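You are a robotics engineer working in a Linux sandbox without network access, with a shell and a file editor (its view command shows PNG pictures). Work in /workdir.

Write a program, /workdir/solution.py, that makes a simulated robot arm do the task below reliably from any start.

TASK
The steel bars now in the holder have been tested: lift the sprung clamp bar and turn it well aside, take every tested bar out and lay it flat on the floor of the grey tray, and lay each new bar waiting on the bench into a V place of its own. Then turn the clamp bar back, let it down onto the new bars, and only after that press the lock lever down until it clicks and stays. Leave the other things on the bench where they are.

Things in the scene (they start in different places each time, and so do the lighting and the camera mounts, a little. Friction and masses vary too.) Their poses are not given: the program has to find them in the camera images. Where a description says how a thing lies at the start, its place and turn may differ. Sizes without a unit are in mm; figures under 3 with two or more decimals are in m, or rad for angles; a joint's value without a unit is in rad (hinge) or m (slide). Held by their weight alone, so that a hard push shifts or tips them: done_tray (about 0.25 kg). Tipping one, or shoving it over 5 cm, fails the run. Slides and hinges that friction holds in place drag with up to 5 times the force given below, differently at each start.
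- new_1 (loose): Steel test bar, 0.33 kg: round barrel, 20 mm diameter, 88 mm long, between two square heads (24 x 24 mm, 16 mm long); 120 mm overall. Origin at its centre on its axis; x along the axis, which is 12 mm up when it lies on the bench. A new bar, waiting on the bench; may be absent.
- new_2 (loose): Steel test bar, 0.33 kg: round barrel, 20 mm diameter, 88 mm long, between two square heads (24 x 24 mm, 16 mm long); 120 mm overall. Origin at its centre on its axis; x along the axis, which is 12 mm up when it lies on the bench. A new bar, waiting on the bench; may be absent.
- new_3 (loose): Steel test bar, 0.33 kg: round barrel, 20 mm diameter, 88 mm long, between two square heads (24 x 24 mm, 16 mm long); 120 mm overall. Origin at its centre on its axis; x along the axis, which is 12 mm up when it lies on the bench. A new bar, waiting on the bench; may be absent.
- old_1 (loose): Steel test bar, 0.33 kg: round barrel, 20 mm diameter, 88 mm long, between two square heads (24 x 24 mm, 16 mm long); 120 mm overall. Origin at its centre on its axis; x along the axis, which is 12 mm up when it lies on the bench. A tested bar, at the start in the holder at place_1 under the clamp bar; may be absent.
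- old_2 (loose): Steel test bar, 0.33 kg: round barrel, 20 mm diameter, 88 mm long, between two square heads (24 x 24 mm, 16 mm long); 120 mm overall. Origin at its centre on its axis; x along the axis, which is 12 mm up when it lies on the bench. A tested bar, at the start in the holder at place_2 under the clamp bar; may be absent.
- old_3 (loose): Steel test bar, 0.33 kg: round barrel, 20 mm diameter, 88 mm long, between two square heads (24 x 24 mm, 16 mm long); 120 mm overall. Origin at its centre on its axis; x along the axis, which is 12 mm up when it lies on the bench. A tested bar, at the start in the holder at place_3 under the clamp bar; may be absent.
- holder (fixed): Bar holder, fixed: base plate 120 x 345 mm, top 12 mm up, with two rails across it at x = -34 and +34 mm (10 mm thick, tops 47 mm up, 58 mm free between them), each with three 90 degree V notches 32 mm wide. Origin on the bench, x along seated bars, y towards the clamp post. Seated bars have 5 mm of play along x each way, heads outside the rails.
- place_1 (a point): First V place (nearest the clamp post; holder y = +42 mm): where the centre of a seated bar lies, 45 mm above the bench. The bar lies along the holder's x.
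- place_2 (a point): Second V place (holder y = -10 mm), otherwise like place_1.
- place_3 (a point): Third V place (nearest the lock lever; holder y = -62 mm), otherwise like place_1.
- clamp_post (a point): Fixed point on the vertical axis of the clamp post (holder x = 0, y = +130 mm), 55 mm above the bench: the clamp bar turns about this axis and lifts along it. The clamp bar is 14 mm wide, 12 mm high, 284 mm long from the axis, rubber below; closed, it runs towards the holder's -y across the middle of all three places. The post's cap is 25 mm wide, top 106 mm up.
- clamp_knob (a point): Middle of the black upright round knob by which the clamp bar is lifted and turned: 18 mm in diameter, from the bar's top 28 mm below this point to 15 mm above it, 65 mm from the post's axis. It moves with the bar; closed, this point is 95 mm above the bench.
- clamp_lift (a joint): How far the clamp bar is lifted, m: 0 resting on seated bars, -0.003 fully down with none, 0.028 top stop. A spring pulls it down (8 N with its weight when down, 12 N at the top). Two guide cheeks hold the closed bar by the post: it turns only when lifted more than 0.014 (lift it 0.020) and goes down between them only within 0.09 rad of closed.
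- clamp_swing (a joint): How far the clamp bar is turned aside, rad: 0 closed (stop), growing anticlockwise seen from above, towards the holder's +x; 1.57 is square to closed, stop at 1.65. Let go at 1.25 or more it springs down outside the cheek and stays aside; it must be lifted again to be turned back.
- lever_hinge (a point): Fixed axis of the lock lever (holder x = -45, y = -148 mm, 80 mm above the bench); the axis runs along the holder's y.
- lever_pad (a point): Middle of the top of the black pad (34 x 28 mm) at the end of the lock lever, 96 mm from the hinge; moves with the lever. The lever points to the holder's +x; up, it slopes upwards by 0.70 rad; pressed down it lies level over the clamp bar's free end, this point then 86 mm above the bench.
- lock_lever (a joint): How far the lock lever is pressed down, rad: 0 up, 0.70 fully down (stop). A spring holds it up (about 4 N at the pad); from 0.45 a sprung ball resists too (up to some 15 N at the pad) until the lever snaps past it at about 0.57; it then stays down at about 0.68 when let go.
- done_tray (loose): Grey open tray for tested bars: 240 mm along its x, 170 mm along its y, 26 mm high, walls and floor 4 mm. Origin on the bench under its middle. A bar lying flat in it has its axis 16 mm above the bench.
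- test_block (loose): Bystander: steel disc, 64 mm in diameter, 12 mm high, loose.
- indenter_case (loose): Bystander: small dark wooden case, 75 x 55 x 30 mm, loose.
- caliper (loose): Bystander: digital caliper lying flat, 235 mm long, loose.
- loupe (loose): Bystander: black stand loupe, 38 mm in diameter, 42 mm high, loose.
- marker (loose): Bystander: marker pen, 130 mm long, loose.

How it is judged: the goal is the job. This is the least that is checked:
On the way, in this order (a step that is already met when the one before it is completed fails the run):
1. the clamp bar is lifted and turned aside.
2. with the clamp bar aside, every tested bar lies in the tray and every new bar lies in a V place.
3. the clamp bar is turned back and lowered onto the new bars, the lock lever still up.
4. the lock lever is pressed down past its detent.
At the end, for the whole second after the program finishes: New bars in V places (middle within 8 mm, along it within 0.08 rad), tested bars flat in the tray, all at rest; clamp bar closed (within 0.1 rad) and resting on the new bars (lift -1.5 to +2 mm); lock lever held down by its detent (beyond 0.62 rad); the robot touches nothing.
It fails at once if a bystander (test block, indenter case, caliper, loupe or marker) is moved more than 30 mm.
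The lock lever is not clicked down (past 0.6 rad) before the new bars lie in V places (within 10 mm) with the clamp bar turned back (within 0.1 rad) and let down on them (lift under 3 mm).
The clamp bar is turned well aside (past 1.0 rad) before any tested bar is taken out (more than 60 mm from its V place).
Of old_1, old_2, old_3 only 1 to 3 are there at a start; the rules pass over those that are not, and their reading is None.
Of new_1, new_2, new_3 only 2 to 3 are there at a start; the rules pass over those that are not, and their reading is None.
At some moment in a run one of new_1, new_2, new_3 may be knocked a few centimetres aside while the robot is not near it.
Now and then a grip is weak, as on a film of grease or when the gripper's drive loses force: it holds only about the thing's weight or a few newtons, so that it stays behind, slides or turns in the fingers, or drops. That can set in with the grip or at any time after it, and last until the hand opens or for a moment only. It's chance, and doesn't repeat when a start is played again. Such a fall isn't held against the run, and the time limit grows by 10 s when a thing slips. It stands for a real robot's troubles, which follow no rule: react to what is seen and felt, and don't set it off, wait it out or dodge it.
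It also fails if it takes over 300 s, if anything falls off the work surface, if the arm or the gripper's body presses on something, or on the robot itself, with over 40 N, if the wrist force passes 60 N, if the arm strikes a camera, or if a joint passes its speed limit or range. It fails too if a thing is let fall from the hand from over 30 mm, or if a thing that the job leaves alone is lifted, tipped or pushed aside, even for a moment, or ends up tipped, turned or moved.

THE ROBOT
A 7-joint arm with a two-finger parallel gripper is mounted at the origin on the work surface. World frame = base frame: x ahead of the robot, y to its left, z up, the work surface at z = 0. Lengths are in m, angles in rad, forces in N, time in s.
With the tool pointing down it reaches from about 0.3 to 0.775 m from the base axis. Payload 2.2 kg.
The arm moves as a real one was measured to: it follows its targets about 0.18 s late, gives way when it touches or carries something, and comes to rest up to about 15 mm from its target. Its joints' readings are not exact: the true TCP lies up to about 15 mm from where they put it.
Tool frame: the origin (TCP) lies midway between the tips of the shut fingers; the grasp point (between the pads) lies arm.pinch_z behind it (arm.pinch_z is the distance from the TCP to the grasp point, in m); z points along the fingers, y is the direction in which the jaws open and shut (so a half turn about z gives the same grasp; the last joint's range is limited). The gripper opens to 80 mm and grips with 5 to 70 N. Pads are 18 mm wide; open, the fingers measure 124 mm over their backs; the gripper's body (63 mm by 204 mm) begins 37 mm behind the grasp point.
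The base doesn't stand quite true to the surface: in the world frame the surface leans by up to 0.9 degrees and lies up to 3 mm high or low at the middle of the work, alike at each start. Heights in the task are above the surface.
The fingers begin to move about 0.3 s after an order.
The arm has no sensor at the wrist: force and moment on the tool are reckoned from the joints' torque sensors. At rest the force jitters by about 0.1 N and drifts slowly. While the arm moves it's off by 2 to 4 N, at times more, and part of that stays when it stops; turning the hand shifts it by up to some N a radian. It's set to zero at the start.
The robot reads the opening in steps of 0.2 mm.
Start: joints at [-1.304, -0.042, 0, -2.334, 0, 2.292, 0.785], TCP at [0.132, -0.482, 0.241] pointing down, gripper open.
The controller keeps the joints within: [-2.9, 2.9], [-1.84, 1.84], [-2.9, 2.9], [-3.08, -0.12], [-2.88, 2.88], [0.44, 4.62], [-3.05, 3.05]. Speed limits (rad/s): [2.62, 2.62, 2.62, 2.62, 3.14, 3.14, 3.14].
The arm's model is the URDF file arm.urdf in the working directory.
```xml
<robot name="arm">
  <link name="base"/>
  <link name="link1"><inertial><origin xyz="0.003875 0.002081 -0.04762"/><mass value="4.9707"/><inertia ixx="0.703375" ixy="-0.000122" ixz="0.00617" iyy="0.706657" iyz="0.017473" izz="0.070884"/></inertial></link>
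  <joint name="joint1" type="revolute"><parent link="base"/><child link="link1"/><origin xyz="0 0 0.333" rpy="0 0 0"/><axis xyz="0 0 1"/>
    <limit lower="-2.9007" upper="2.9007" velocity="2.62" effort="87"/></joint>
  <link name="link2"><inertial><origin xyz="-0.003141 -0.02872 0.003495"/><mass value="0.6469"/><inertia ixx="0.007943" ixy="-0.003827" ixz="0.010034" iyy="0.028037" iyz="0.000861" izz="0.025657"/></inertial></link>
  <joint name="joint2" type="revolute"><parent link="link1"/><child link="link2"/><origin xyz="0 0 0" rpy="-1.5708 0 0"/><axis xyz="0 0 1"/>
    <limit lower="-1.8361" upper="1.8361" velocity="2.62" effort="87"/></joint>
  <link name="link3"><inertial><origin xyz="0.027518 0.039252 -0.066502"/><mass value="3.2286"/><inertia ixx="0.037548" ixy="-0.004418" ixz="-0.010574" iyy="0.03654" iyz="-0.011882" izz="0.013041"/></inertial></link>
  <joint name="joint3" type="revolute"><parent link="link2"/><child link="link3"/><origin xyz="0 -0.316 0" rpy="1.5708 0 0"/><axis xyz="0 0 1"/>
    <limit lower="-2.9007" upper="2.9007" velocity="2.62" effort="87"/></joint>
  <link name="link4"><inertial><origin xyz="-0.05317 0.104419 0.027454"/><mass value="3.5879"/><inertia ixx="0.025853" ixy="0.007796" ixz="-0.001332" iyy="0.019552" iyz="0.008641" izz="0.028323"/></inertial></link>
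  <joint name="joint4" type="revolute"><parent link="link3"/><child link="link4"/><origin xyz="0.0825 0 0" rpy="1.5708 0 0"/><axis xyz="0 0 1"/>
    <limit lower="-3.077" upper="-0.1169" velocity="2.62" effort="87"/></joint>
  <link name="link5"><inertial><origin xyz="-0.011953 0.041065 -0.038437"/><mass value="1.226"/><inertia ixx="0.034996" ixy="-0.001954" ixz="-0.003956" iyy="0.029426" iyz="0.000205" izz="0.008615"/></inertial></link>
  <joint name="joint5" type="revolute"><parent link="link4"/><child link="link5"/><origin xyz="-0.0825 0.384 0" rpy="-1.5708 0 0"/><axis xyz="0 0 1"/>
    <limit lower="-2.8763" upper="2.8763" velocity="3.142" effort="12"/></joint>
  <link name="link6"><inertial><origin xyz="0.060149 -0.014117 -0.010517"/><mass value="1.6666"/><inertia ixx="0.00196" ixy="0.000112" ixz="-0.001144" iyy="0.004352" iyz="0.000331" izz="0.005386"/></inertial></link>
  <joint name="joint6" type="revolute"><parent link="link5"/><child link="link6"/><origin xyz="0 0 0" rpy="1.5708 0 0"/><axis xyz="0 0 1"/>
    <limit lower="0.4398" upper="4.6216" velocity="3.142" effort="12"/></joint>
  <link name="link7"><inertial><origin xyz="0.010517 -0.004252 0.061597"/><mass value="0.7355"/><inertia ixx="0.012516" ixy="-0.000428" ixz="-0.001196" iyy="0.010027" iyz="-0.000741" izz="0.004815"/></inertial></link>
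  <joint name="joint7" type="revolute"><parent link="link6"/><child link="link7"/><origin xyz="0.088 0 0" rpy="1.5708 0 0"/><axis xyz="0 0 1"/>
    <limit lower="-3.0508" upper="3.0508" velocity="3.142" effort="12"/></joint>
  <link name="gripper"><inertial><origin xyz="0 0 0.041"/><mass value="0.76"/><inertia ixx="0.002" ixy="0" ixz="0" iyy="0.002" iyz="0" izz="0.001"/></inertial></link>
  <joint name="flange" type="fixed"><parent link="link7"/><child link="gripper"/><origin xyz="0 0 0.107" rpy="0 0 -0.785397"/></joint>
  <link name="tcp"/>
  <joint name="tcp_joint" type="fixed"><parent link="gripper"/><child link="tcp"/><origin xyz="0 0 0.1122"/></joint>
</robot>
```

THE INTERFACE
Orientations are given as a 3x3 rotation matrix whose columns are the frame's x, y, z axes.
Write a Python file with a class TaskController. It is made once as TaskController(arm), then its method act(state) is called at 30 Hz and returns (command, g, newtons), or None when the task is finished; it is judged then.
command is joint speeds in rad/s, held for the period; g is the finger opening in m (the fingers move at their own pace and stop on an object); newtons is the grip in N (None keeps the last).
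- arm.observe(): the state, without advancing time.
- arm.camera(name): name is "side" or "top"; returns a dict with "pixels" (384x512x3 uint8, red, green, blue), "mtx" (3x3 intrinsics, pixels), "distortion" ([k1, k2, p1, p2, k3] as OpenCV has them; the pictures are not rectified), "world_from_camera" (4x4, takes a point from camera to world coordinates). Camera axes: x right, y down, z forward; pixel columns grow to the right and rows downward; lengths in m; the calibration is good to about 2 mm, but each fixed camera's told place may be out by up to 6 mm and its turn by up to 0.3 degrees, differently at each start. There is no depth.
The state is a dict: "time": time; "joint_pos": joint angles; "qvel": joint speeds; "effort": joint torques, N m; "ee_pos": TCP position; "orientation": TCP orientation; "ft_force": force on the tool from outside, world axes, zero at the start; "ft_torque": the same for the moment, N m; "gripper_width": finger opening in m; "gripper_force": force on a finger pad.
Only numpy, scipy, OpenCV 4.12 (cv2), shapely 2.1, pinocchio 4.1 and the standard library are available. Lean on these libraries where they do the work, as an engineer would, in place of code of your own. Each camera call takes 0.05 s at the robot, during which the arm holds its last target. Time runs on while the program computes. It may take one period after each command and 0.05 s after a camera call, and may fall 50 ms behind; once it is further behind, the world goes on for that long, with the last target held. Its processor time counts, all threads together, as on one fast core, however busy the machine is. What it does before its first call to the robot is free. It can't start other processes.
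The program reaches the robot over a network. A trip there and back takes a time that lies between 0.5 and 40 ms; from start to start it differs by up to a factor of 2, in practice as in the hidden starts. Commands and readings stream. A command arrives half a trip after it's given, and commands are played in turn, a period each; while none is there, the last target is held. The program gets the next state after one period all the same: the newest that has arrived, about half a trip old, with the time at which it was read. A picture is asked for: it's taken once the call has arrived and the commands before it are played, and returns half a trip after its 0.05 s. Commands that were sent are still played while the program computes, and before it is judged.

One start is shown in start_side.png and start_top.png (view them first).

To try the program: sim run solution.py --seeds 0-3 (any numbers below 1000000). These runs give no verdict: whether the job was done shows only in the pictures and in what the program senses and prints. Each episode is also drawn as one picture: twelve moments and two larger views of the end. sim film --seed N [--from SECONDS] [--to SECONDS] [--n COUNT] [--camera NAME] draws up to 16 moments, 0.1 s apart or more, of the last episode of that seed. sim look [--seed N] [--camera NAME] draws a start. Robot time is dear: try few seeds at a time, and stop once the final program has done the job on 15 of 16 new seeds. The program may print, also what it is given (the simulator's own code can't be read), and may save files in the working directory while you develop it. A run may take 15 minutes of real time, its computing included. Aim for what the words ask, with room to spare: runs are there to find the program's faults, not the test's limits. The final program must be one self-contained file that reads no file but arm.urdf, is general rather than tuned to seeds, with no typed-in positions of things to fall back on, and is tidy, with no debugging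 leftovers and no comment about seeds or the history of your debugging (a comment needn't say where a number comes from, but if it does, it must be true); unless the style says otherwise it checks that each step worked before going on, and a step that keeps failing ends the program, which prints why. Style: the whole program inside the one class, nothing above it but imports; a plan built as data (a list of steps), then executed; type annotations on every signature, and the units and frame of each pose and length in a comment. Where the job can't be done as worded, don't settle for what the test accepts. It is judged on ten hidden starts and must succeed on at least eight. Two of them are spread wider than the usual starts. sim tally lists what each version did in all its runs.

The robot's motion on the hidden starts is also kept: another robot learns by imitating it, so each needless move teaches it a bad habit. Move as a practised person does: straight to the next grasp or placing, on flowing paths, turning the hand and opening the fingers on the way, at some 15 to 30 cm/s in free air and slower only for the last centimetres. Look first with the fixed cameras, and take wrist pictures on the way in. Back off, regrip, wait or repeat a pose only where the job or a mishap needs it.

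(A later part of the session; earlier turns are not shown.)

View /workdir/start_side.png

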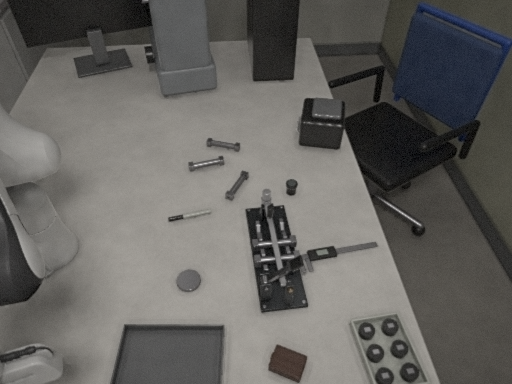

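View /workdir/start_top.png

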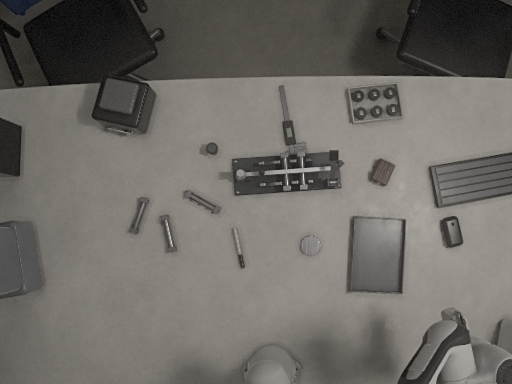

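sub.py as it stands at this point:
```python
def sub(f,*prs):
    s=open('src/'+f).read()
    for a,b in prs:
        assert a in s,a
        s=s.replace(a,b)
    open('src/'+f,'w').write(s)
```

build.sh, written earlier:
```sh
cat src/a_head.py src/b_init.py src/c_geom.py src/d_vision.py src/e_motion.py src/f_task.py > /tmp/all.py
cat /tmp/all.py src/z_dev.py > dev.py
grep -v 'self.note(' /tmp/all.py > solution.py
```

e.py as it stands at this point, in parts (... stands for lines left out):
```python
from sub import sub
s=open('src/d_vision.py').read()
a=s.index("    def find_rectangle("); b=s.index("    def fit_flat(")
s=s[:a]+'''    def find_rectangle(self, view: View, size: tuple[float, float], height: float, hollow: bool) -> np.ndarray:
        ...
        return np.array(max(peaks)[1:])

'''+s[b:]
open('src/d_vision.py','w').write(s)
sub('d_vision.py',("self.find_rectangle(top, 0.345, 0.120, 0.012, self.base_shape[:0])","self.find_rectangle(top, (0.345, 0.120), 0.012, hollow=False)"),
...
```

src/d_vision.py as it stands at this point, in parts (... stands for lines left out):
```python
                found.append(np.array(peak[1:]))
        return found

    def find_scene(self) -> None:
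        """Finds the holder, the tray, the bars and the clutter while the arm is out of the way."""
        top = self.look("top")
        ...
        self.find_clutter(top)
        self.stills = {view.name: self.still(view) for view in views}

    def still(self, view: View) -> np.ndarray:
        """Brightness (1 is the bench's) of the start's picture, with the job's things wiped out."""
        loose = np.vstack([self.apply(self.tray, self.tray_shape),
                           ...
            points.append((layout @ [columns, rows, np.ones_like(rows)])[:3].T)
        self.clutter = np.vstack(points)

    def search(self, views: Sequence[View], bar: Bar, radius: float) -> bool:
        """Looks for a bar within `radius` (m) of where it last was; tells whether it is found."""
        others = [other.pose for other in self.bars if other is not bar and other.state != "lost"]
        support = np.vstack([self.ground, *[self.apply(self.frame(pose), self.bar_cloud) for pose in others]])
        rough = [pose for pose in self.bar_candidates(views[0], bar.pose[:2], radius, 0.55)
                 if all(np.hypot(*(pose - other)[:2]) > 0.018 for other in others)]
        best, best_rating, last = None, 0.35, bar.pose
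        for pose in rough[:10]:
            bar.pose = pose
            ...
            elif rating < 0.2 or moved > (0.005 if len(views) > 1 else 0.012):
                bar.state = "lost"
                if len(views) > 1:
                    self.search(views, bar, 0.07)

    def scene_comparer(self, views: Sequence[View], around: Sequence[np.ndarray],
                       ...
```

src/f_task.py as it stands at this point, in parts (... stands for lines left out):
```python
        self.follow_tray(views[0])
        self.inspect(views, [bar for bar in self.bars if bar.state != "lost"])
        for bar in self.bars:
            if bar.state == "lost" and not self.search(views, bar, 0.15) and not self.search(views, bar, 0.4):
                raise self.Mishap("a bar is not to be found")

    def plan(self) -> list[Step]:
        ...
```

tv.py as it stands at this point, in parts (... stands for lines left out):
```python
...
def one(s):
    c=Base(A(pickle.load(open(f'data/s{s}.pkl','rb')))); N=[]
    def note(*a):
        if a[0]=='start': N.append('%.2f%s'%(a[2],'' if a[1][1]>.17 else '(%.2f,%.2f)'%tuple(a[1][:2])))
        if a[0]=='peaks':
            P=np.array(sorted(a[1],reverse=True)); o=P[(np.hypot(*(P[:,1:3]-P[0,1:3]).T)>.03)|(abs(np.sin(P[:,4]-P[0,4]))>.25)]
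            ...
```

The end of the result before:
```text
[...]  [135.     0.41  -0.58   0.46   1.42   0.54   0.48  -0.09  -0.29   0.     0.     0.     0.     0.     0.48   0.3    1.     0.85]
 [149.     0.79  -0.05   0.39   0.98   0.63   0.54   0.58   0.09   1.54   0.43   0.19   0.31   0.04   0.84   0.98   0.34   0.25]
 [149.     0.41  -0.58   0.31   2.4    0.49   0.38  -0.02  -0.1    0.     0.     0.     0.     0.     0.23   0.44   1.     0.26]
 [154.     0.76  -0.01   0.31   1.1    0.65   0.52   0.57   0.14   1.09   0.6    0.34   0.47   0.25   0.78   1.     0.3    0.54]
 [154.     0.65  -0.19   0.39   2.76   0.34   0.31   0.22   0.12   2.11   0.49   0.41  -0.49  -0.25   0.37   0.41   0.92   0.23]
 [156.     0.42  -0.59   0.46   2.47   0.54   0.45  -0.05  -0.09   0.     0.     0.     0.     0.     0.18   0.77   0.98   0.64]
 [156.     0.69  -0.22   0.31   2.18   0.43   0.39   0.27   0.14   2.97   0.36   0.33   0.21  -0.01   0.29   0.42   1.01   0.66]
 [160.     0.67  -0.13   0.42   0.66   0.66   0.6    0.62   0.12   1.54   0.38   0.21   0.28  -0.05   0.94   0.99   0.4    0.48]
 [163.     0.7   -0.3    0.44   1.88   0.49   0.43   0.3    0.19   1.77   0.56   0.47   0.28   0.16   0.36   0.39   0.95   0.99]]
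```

```bash
cd /workdir && cat > e.py <<'E'
from sub import sub
s=open('src/d_vision.py').read()
a=s.index("    def find_scene(self"); b=s.index("    def still(self")
s=s[:a]+'''    def lies_free(self, top: View, pose: np.ndarray) -> bool:
        """Whether what lies at a bar's pose is bright like steel, with bare bench all round it."""
        def brightness(spots: Sequence[Sequence[float]]) -> float:
            pixels = self.project(top, self.apply(self.frame(pose), spots)).astype(np.float32)
            return float(cv2.remap(top.image, pixels[None], None, cv2.INTER_LINEAR)[..., 0].mean())

        along, across = np.linspace(-0.035, 0.035, 15), (-0.004, 0, 0.004)
        bench = np.median(cv2.getRectSubPix(top.image, (60, 60), self.project(top, pose))[..., 0])
        around = [brightness(list(product(x, y, [-0.012]))) for x, y in (
            (along, [-0.024]), (along, [0.024]), ([-0.076], across), ([0.076], across))]
        return min(around) > 0.62 * bench and brightness(list(product(along, across, [0.009]))) > 0.5 * bench

    def find_new_bars(self, top: View, side: View) -> list[Bar]:
        """Finds the bars on the bench, and from the clearest of them which way shadows fall."""
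        rough = [pose for pose in self.bar_candidates(top, (0.45, 0.0), 0.6, 0.95)
                 if not self.within(self.holder, pose, 0.07, 0.165)
                 and not self.within(self.tray, pose, 0.14, 0.11)]
        ways = [0.7 * np.array([np.cos(way), np.sin(way)]) for way in np.arange(8) * np.pi / 4]
        trials = [self.fit_bar([top], self.Bar(pose, False, np.zeros(2), "lost"), ways)
                  for pose in rough[:2]]
        lit = [(rating, *bar.shadow) for bar, rating in trials if np.hypot(*bar.shadow) < 1.3]
        self.light = np.array(max(lit, default=(0, 0, 0))[1:])
        found: list[tuple[TaskController.Bar, float]] = []
        for pose in rough[:8]:
            bar, rating = self.fit_bar((top, side), self.Bar(pose, False, self.light, "lost"), [self.light])
            if 0.2 < rating < 0.58:
                again = self.fit_bar((top, side), bar, [self.light])
                bar, rating = again if again[1] > rating else (bar, rating)
            self.note('start', pose.round(2), round(rating,2), self.lies_free(top, bar.pose))
            apart = all(np.linalg.norm((bar.pose - other.pose)[:2]) > 0.02 for other, _ in found)
            if apart and (rating > 0.56 or (rating > 0.35 and self.lies_free(top, bar.pose))):
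                found.append((bar, rating))
            if sum(rating > 0.56 for _, rating in found) == 3:
                break
        if len(found) < 2:
            raise self.Mishap("fewer than two new bars are to be seen")
        return [found[i][0] for i in np.argsort([-rating for _, rating in found])[:3]]

    def find_scene(self) -> None:
        """Finds the holder, the tray, the bars and the clutter while the arm is out of the way."""
        top = self.look("top")
        self.find_holder(top, self.look("side"))
        tray = self.find_rectangle(top, (0.240, 0.170), 0.02, hollow=True)
        self.set_tray(self.fit_flat(top, self.tray_shape, tray, (1.0,)))
        for bar in self.bars:
            seen, _ = self.fit_bar([top], bar, free=(0,))
            along = self.apply(np.linalg.inv(self.holder), seen.pose[:3])[0]
            bar.pose = self.seat(self.place_of(bar), np.clip(along, -0.005, 0.005))
        side = self.look("side")
        self.bars += self.find_new_bars(top, side)
        self.parking = [bar.pose for bar in self.bars if not bar.tested]
        self.find_clutter(top)
        self.stills = {view.name: self.still(view) for view in (top, side)}

'''+s[b:]
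open('src/d_vision.py','w').write(s)
sub('d_vision.py',('''    def search(self, views: Sequence[View], bar: Bar, radius: float) -> bool:
        """Looks for a bar within `radius` (m) of where it last was; tells whether it is found."""''',
'''    def search(self, views: Sequence[View], bar: Bar, radius: float, least: float) -> bool:
        """Whether a bar is found within `radius` (m) of where it last was, rated above `least`."""'''),
("None, 0.35, bar.pose","None, least, bar.pose"),("self.search(views, bar, 0.07)","self.search(views, bar, 0.07, 0.4)"))
sub('f_task.py',('''            if bar.state == "lost" and not self.search(views, bar, 0.15) and not self.search(views, bar, 0.4):
''','''            if bar.state == "lost" and not any(self.search(views, bar, radius, least) for radius, least
                                               in ((0.15, 0.45), (0.4, 0.45), (0.15, 0.33))):
'''))
E
python e.py; sh build.sh; sed -i "s/N.append('%.2f%s'%(a\[2\],'' if a\[1\]\[1\]>.17 else '(%.2f,%.2f)'%tuple(a\[1\]\[:2\])))/a[2]>.3 and N.append('%.2f%s%s'%(a[2],'' if a[3] else 'x','' if a[1][1]>.17 else '(%.2f,%.2f)'%tuple(a[1][:2])))/" tv.py; python tv.py | sed 's/H\[.*al//' | cut -c1-150
```

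View /workdir/sheet1.png

View /workdir/sheet2.png

```text
0 1.9s 8 old 2 new 2 [0.69/0.45] [0.36/0.08] 0.63 0.66
1 1.9s 15 old 2 new 3 [0.75/0.48] [0.36/0.06] 0.68 0.64 0.62
2 1.5s 2 old 3 new 3 [0.70/0.56] [0.35/0.03] 0.58 0.72 0.66
3 1.7s 3 old 1 new 2 [0.78/0.51] [0.27/0.07] 0.60 0.58
4 1.8s 3 old 3 new 2 [0.77/0.48] [0.34/0.06] 0.67 0.76
5 2.2s 1 old 3 new 2 [0.76/0.45] [0.37/0.10] 0.64 0.59
6 2.0s 7 old 3 new 2 [0.72/0.50] [0.40/0.04] 0.69 0.67
7 1.5s 3 old 1 new 3 [0.72/0.47] [0.35/0.06] 0.74 0.72 0.66
8 1.7s 7 old 2 new 2 [0.73/0.47] [0.33/0.05] 0.55 0.51
9 1.6s 12 old 1 new 3 [0.71/0.44] [0.34/0.06] 0.70 0.68 0.64
10 1.5s 7 old 2 new 3 [0.71/0.45] [0.33/0.09] 0.66 0.71 0.73
11 1.7s 8 old 2 new 2 [0.64/0.50] [0.36/0.04] 0.63 0.58
12 2.2s 6 old 3 new 3 [0.72/0.42] [0.36/0.05] 0.66 0.68 0.34x(0.41,-0.56) 0.57
13 1.5s 10 old 1 new 3 [0.70/0.40] [0.41/0.07] 0.64 0.69 0.65
14 1.7s 12 old 3 new 3 [0.81/0.50] [0.36/0.05] 0.63 0.64 0.72
15 1.6s 5 old 1 new 3 [0.72/0.45] [0.47/0.10] 0.63 0.63 0.67
20 2.2s 4 old 3 new 2 [0.71/0.42] [0.24/0.05] 0.59 0.65
21 1.5s 15 old 1 new 2 [0.77/0.47] [0.36/0.10] 0.68 0.69
22 1.6s 2 old 1 new 3 [0.69/0.50] [0.40/0.05] 0.72 0.68 0.68
23 2.1s 8 old 3 new 2 [0.69/0.49] [0.36/0.07] 0.69 0.70 0.36x(0.70,-0.30) 0.37x(0.41,-0.57) 0.34x(0.43,0.05)
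100 1.4s 1 old 1 new 3 [0.70/0.44] [0.36/0.09] 0.68 0.66 0.61
101 2.6s 6 old 2 new 3 [0.75/0.45] [0.38/0.05] 0.63 0.61 0.55 0.34x(0.79,0.02) 0.42x(0.37,0.06) 0.31x(0.42,-0.56)
102 2.0s 16 old 1 new 2 [0.74/0.44] [0.42/0.05] 0.65 0.69 0.39x(0.41,0.07)
103 1.7s 8 old 3 new 2 [0.69/0.57] [0.34/0.04] 0.69 0.63
104 1.5s 3 old 1 new 3 [0.75/0.47] [0.41/0.06] 0.72 0.72 0.72
105 1.6s 17 old 1 new 2 [0.77/0.49] [0.38/0.08] 0.75 0.61 0.34x(0.42,-0.55)
106 1.6s 5 old 1 new 2 [0.69/0.44] [0.38/0.04] 0.69 0.71
107 1.9s 5 old 3 new 2 [0.77/0.50] [0.39/0.03] 0.65 0.65 0.50x(0.73,-0.27)
108 1.5s 9 old 2 new 3 [0.73/0.46] [0.35/0.08] 0.66 0.66 0.60
109 1.7s 14 old 2 new 2 [0.76/0.46] [0.36/0.07] 0.63 0.70
110 2.4s 9 old 2 new 3 [0.67/0.45] [0.40/0.07] 0.61 0.59 0.52 0.37x(0.41,-0.56)
111 2.2s 8 old 2 new 2 [0.77/0.45] [0.35/0.05] 0.64 0.69 0.39x(0.42,-0.57) 0.51x(0.68,-0.25)
112 1.8s 12 old 3 new 2 [0.74/0.49] [0.29/0.04] 0.70 0.74 0.49x(0.77,0.05) 0.42x(0.41,-0.56)
113 2.0s 9 old 1 new 3 [0.70/0.48] [0.38/0.07] 0.67 0.69 0.68
114 1.7s 12 old 2 new 2 [0.69/0.46] [0.30/0.07] 0.64 0.72
115 1.7s 9 old 2 new 3 [0.72/0.49] [0.35/0.06] 0.72 0.67 0.67
116 1.6s 9 old 2 new 3 [0.63/0.41] [0.37/0.07] 0.73 0.71 0.68
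117 1.7s 8 old 1 new 2 [0.71/0.49] [0.37/0.06] 0.67 0.73 0.39x(0.41,-0.56)
118 1.8s 10 old 2 new 2 [0.75/0.48] [0.36/0.06] 0.64 0.61 0.47x(0.71,-0.26)
119 1.5s 3 old 2 new 2 [0.74/0.50] [0.36/0.04] 0.64 0.62
120 2.1s 6 old 2 new 2 [0.67/0.44] [0.28/0.09] 0.61 0.60
121 1.8s 9 old 1 new 2 [0.76/0.49] [0.32/0.05] 0.71 0.71
122 1.9s 11 old 3 new 2 [0.68/0.42] [0.33/0.07] 0.69 0.71 0.34x(0.30,0.14) 0.38x(0.40,-0.56)
123 1.5s 9 old 3 new 3 [0.74/0.46] [0.37/0.07] 0.70 0.71 0.66
124 1.7s 16 old 3 new 3 [0.77/0.42] [0.40/0.03] 0.71 0.69 0.71
125 2.0s 5 old 2 new 3 [0.64/0.38] [0.32/0.07] 0.71 0.69 0.70
126 1.6s 3 old 2 new 2 [0.74/0.48] [0.36/0.05] 0.69 0.62
127 1.7s 2 old 3 new 2 [0.68/0.45] [0.35/0.08] 0.65 0.58
128 1.8s 7 old 1 new 2 [0.73/0.49] [0.32/0.03] 0.71 0.53
129 2.3s 8 old 3 new 3 [0.56/0.44] [0.36/0.03] 0.64 0.64 0.54 0.38x(0.41,-0.57) 0.50x(0.62,-0.34)
130 2.0s 12 old 3 new 2 [0.70/0.41] [0.32/0.04] 0.68 0.71
131 1.9s 4 old 3 new 2 [0.82/0.55] [0.35/0.02] 0.63 0.69 0.46x(0.71,-0.27)
132 1.9s 11 old 1 new 2 [0.64/0.47] [0.44/0.04] 0.68 0.66 0.45x(0.69,-0.32)
133 1.5s 13 old 2 new 3 [0.72/0.44] [0.36/0.07] 0.58 0.60 0.59
134 1.5s 7 old 2 new 3 [0.71/0.46] [0.41/0.03] 0.72 0.73 0.73
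135 2.3s 11 old 3 new 3 [0.71/0.47] [0.36/0.05] 0.63 0.64 0.49 0.46x(0.41,-0.57)
136 1.6s 4 old 1 new 3 [0.62/0.50] [0.34/0.05] 0.67 0.69 0.68
137 1.8s 12 old 1 new 3 [0.77/0.50] [0.35/0.07] 0.65 0.63 0.71
138 1.6s 5 old 3 new 2 [0.71/0.42] [0.23/0.07] 0.67 0.71
139 1.7s 8 old 3 new 3 [0.75/0.48] [0.31/0.05] 0.70 0.65 0.74
140 1.6s 6 old 2 new 2 [0.70/0.48] [0.34/0.07] 0.70 0.71
141 2.0s 7 old 3 new 3 [0.73/0.51] [0.36/0.04] 0.65 0.66 0.67
142 1.9s 2 old 2 new 3 [0.62/0.50] [0.37/0.03] 0.64 0.60 0.59
143 2.0s 14 old 2 new 2 [0.68/0.43] [0.35/0.06] 0.71 0.65
144 1.9s 12 old 3 new 3 [0.68/0.44] [0.28/0.04] 0.72 0.71 0.70
145 1.6s 4 old 2 new 3 [0.62/0.43] [0.39/0.08] 0.72 0.65 0.67
146 2.0s 11 old 3 new 3 [0.65/0.44] [0.31/0.08] 0.65 0.68 0.66
147 2.0s 5 old 2 new 3 [0.77/0.44] [0.46/0.05] 0.64 0.65 0.65
148 1.9s 2 old 3 new 3 [0.78/0.49] [0.40/0.06] 0.64 0.74 0.70
149 2.9s 6 old 1 new 2 [0.76/0.48] [0.37/0.04] 0.70 0.70 0.39x(0.79,-0.04) 0.42x(0.41,-0.56)
150 1.5s 1 old 1 new 3 [0.78/0.49] [0.34/0.04] 0.72 0.72 0.68
151 1.6s 9 old 3 new 3 [0.65/0.57] [0.38/0.06] 0.67 0.70 0.60
152 1.6s 13 old 2 new 3 [0.80/0.48] [0.35/0.04] 0.66 0.68 0.66
153 1.7s 9 old 3 new 2 [0.65/0.40] [0.29/0.03] 0.70 0.63
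154 2.4s 18 old 2 new 2 [0.73/0.45] [0.35/0.12] 0.58 0.45 0.31x(0.76,-0.01) 0.31x(0.41,-0.56) 0.39x(0.65,-0.17)
155 1.9s 0 old 3 new 3 [0.72/0.47] [0.40/0.03] 0.68 0.56 0.68
156 2.2s 8 old 3 new 2 [0.72/0.43] [0.39/0.04] 0.65 0.68 0.46x(0.42,-0.57) 0.49x(0.70,-0.21)
157 1.5s 7 old 1 new 3 [0.77/0.46] [0.46/0.05] 0.73 0.67 0.64
158 1.6s 10 old 3 new 3 [0.69/0.39] [0.42/0.06] 0.71 0.60 0.70
159 1.6s 3 old 2 new 3 [0.77/0.52] [0.35/0.06] 0.73 0.58 0.70
160 2.2s 13 old 2 new 2 [0.63/0.45] [0.43/0.05] 0.73 0.66 0.42x(0.67,-0.13)
161 1.9s 3 old 1 new 2 [0.77/0.53] [0.32/0.06] 0.68 0.63
162 1.8s 3 old 1 new 2 [0.78/0.47] [0.35/0.03] 0.65 0.66
163 1.9s 3 old 1 new 2 [0.77/0.49] [0.35/0.05] 0.67 0.68 0.44x(0.70,-0.32)
```

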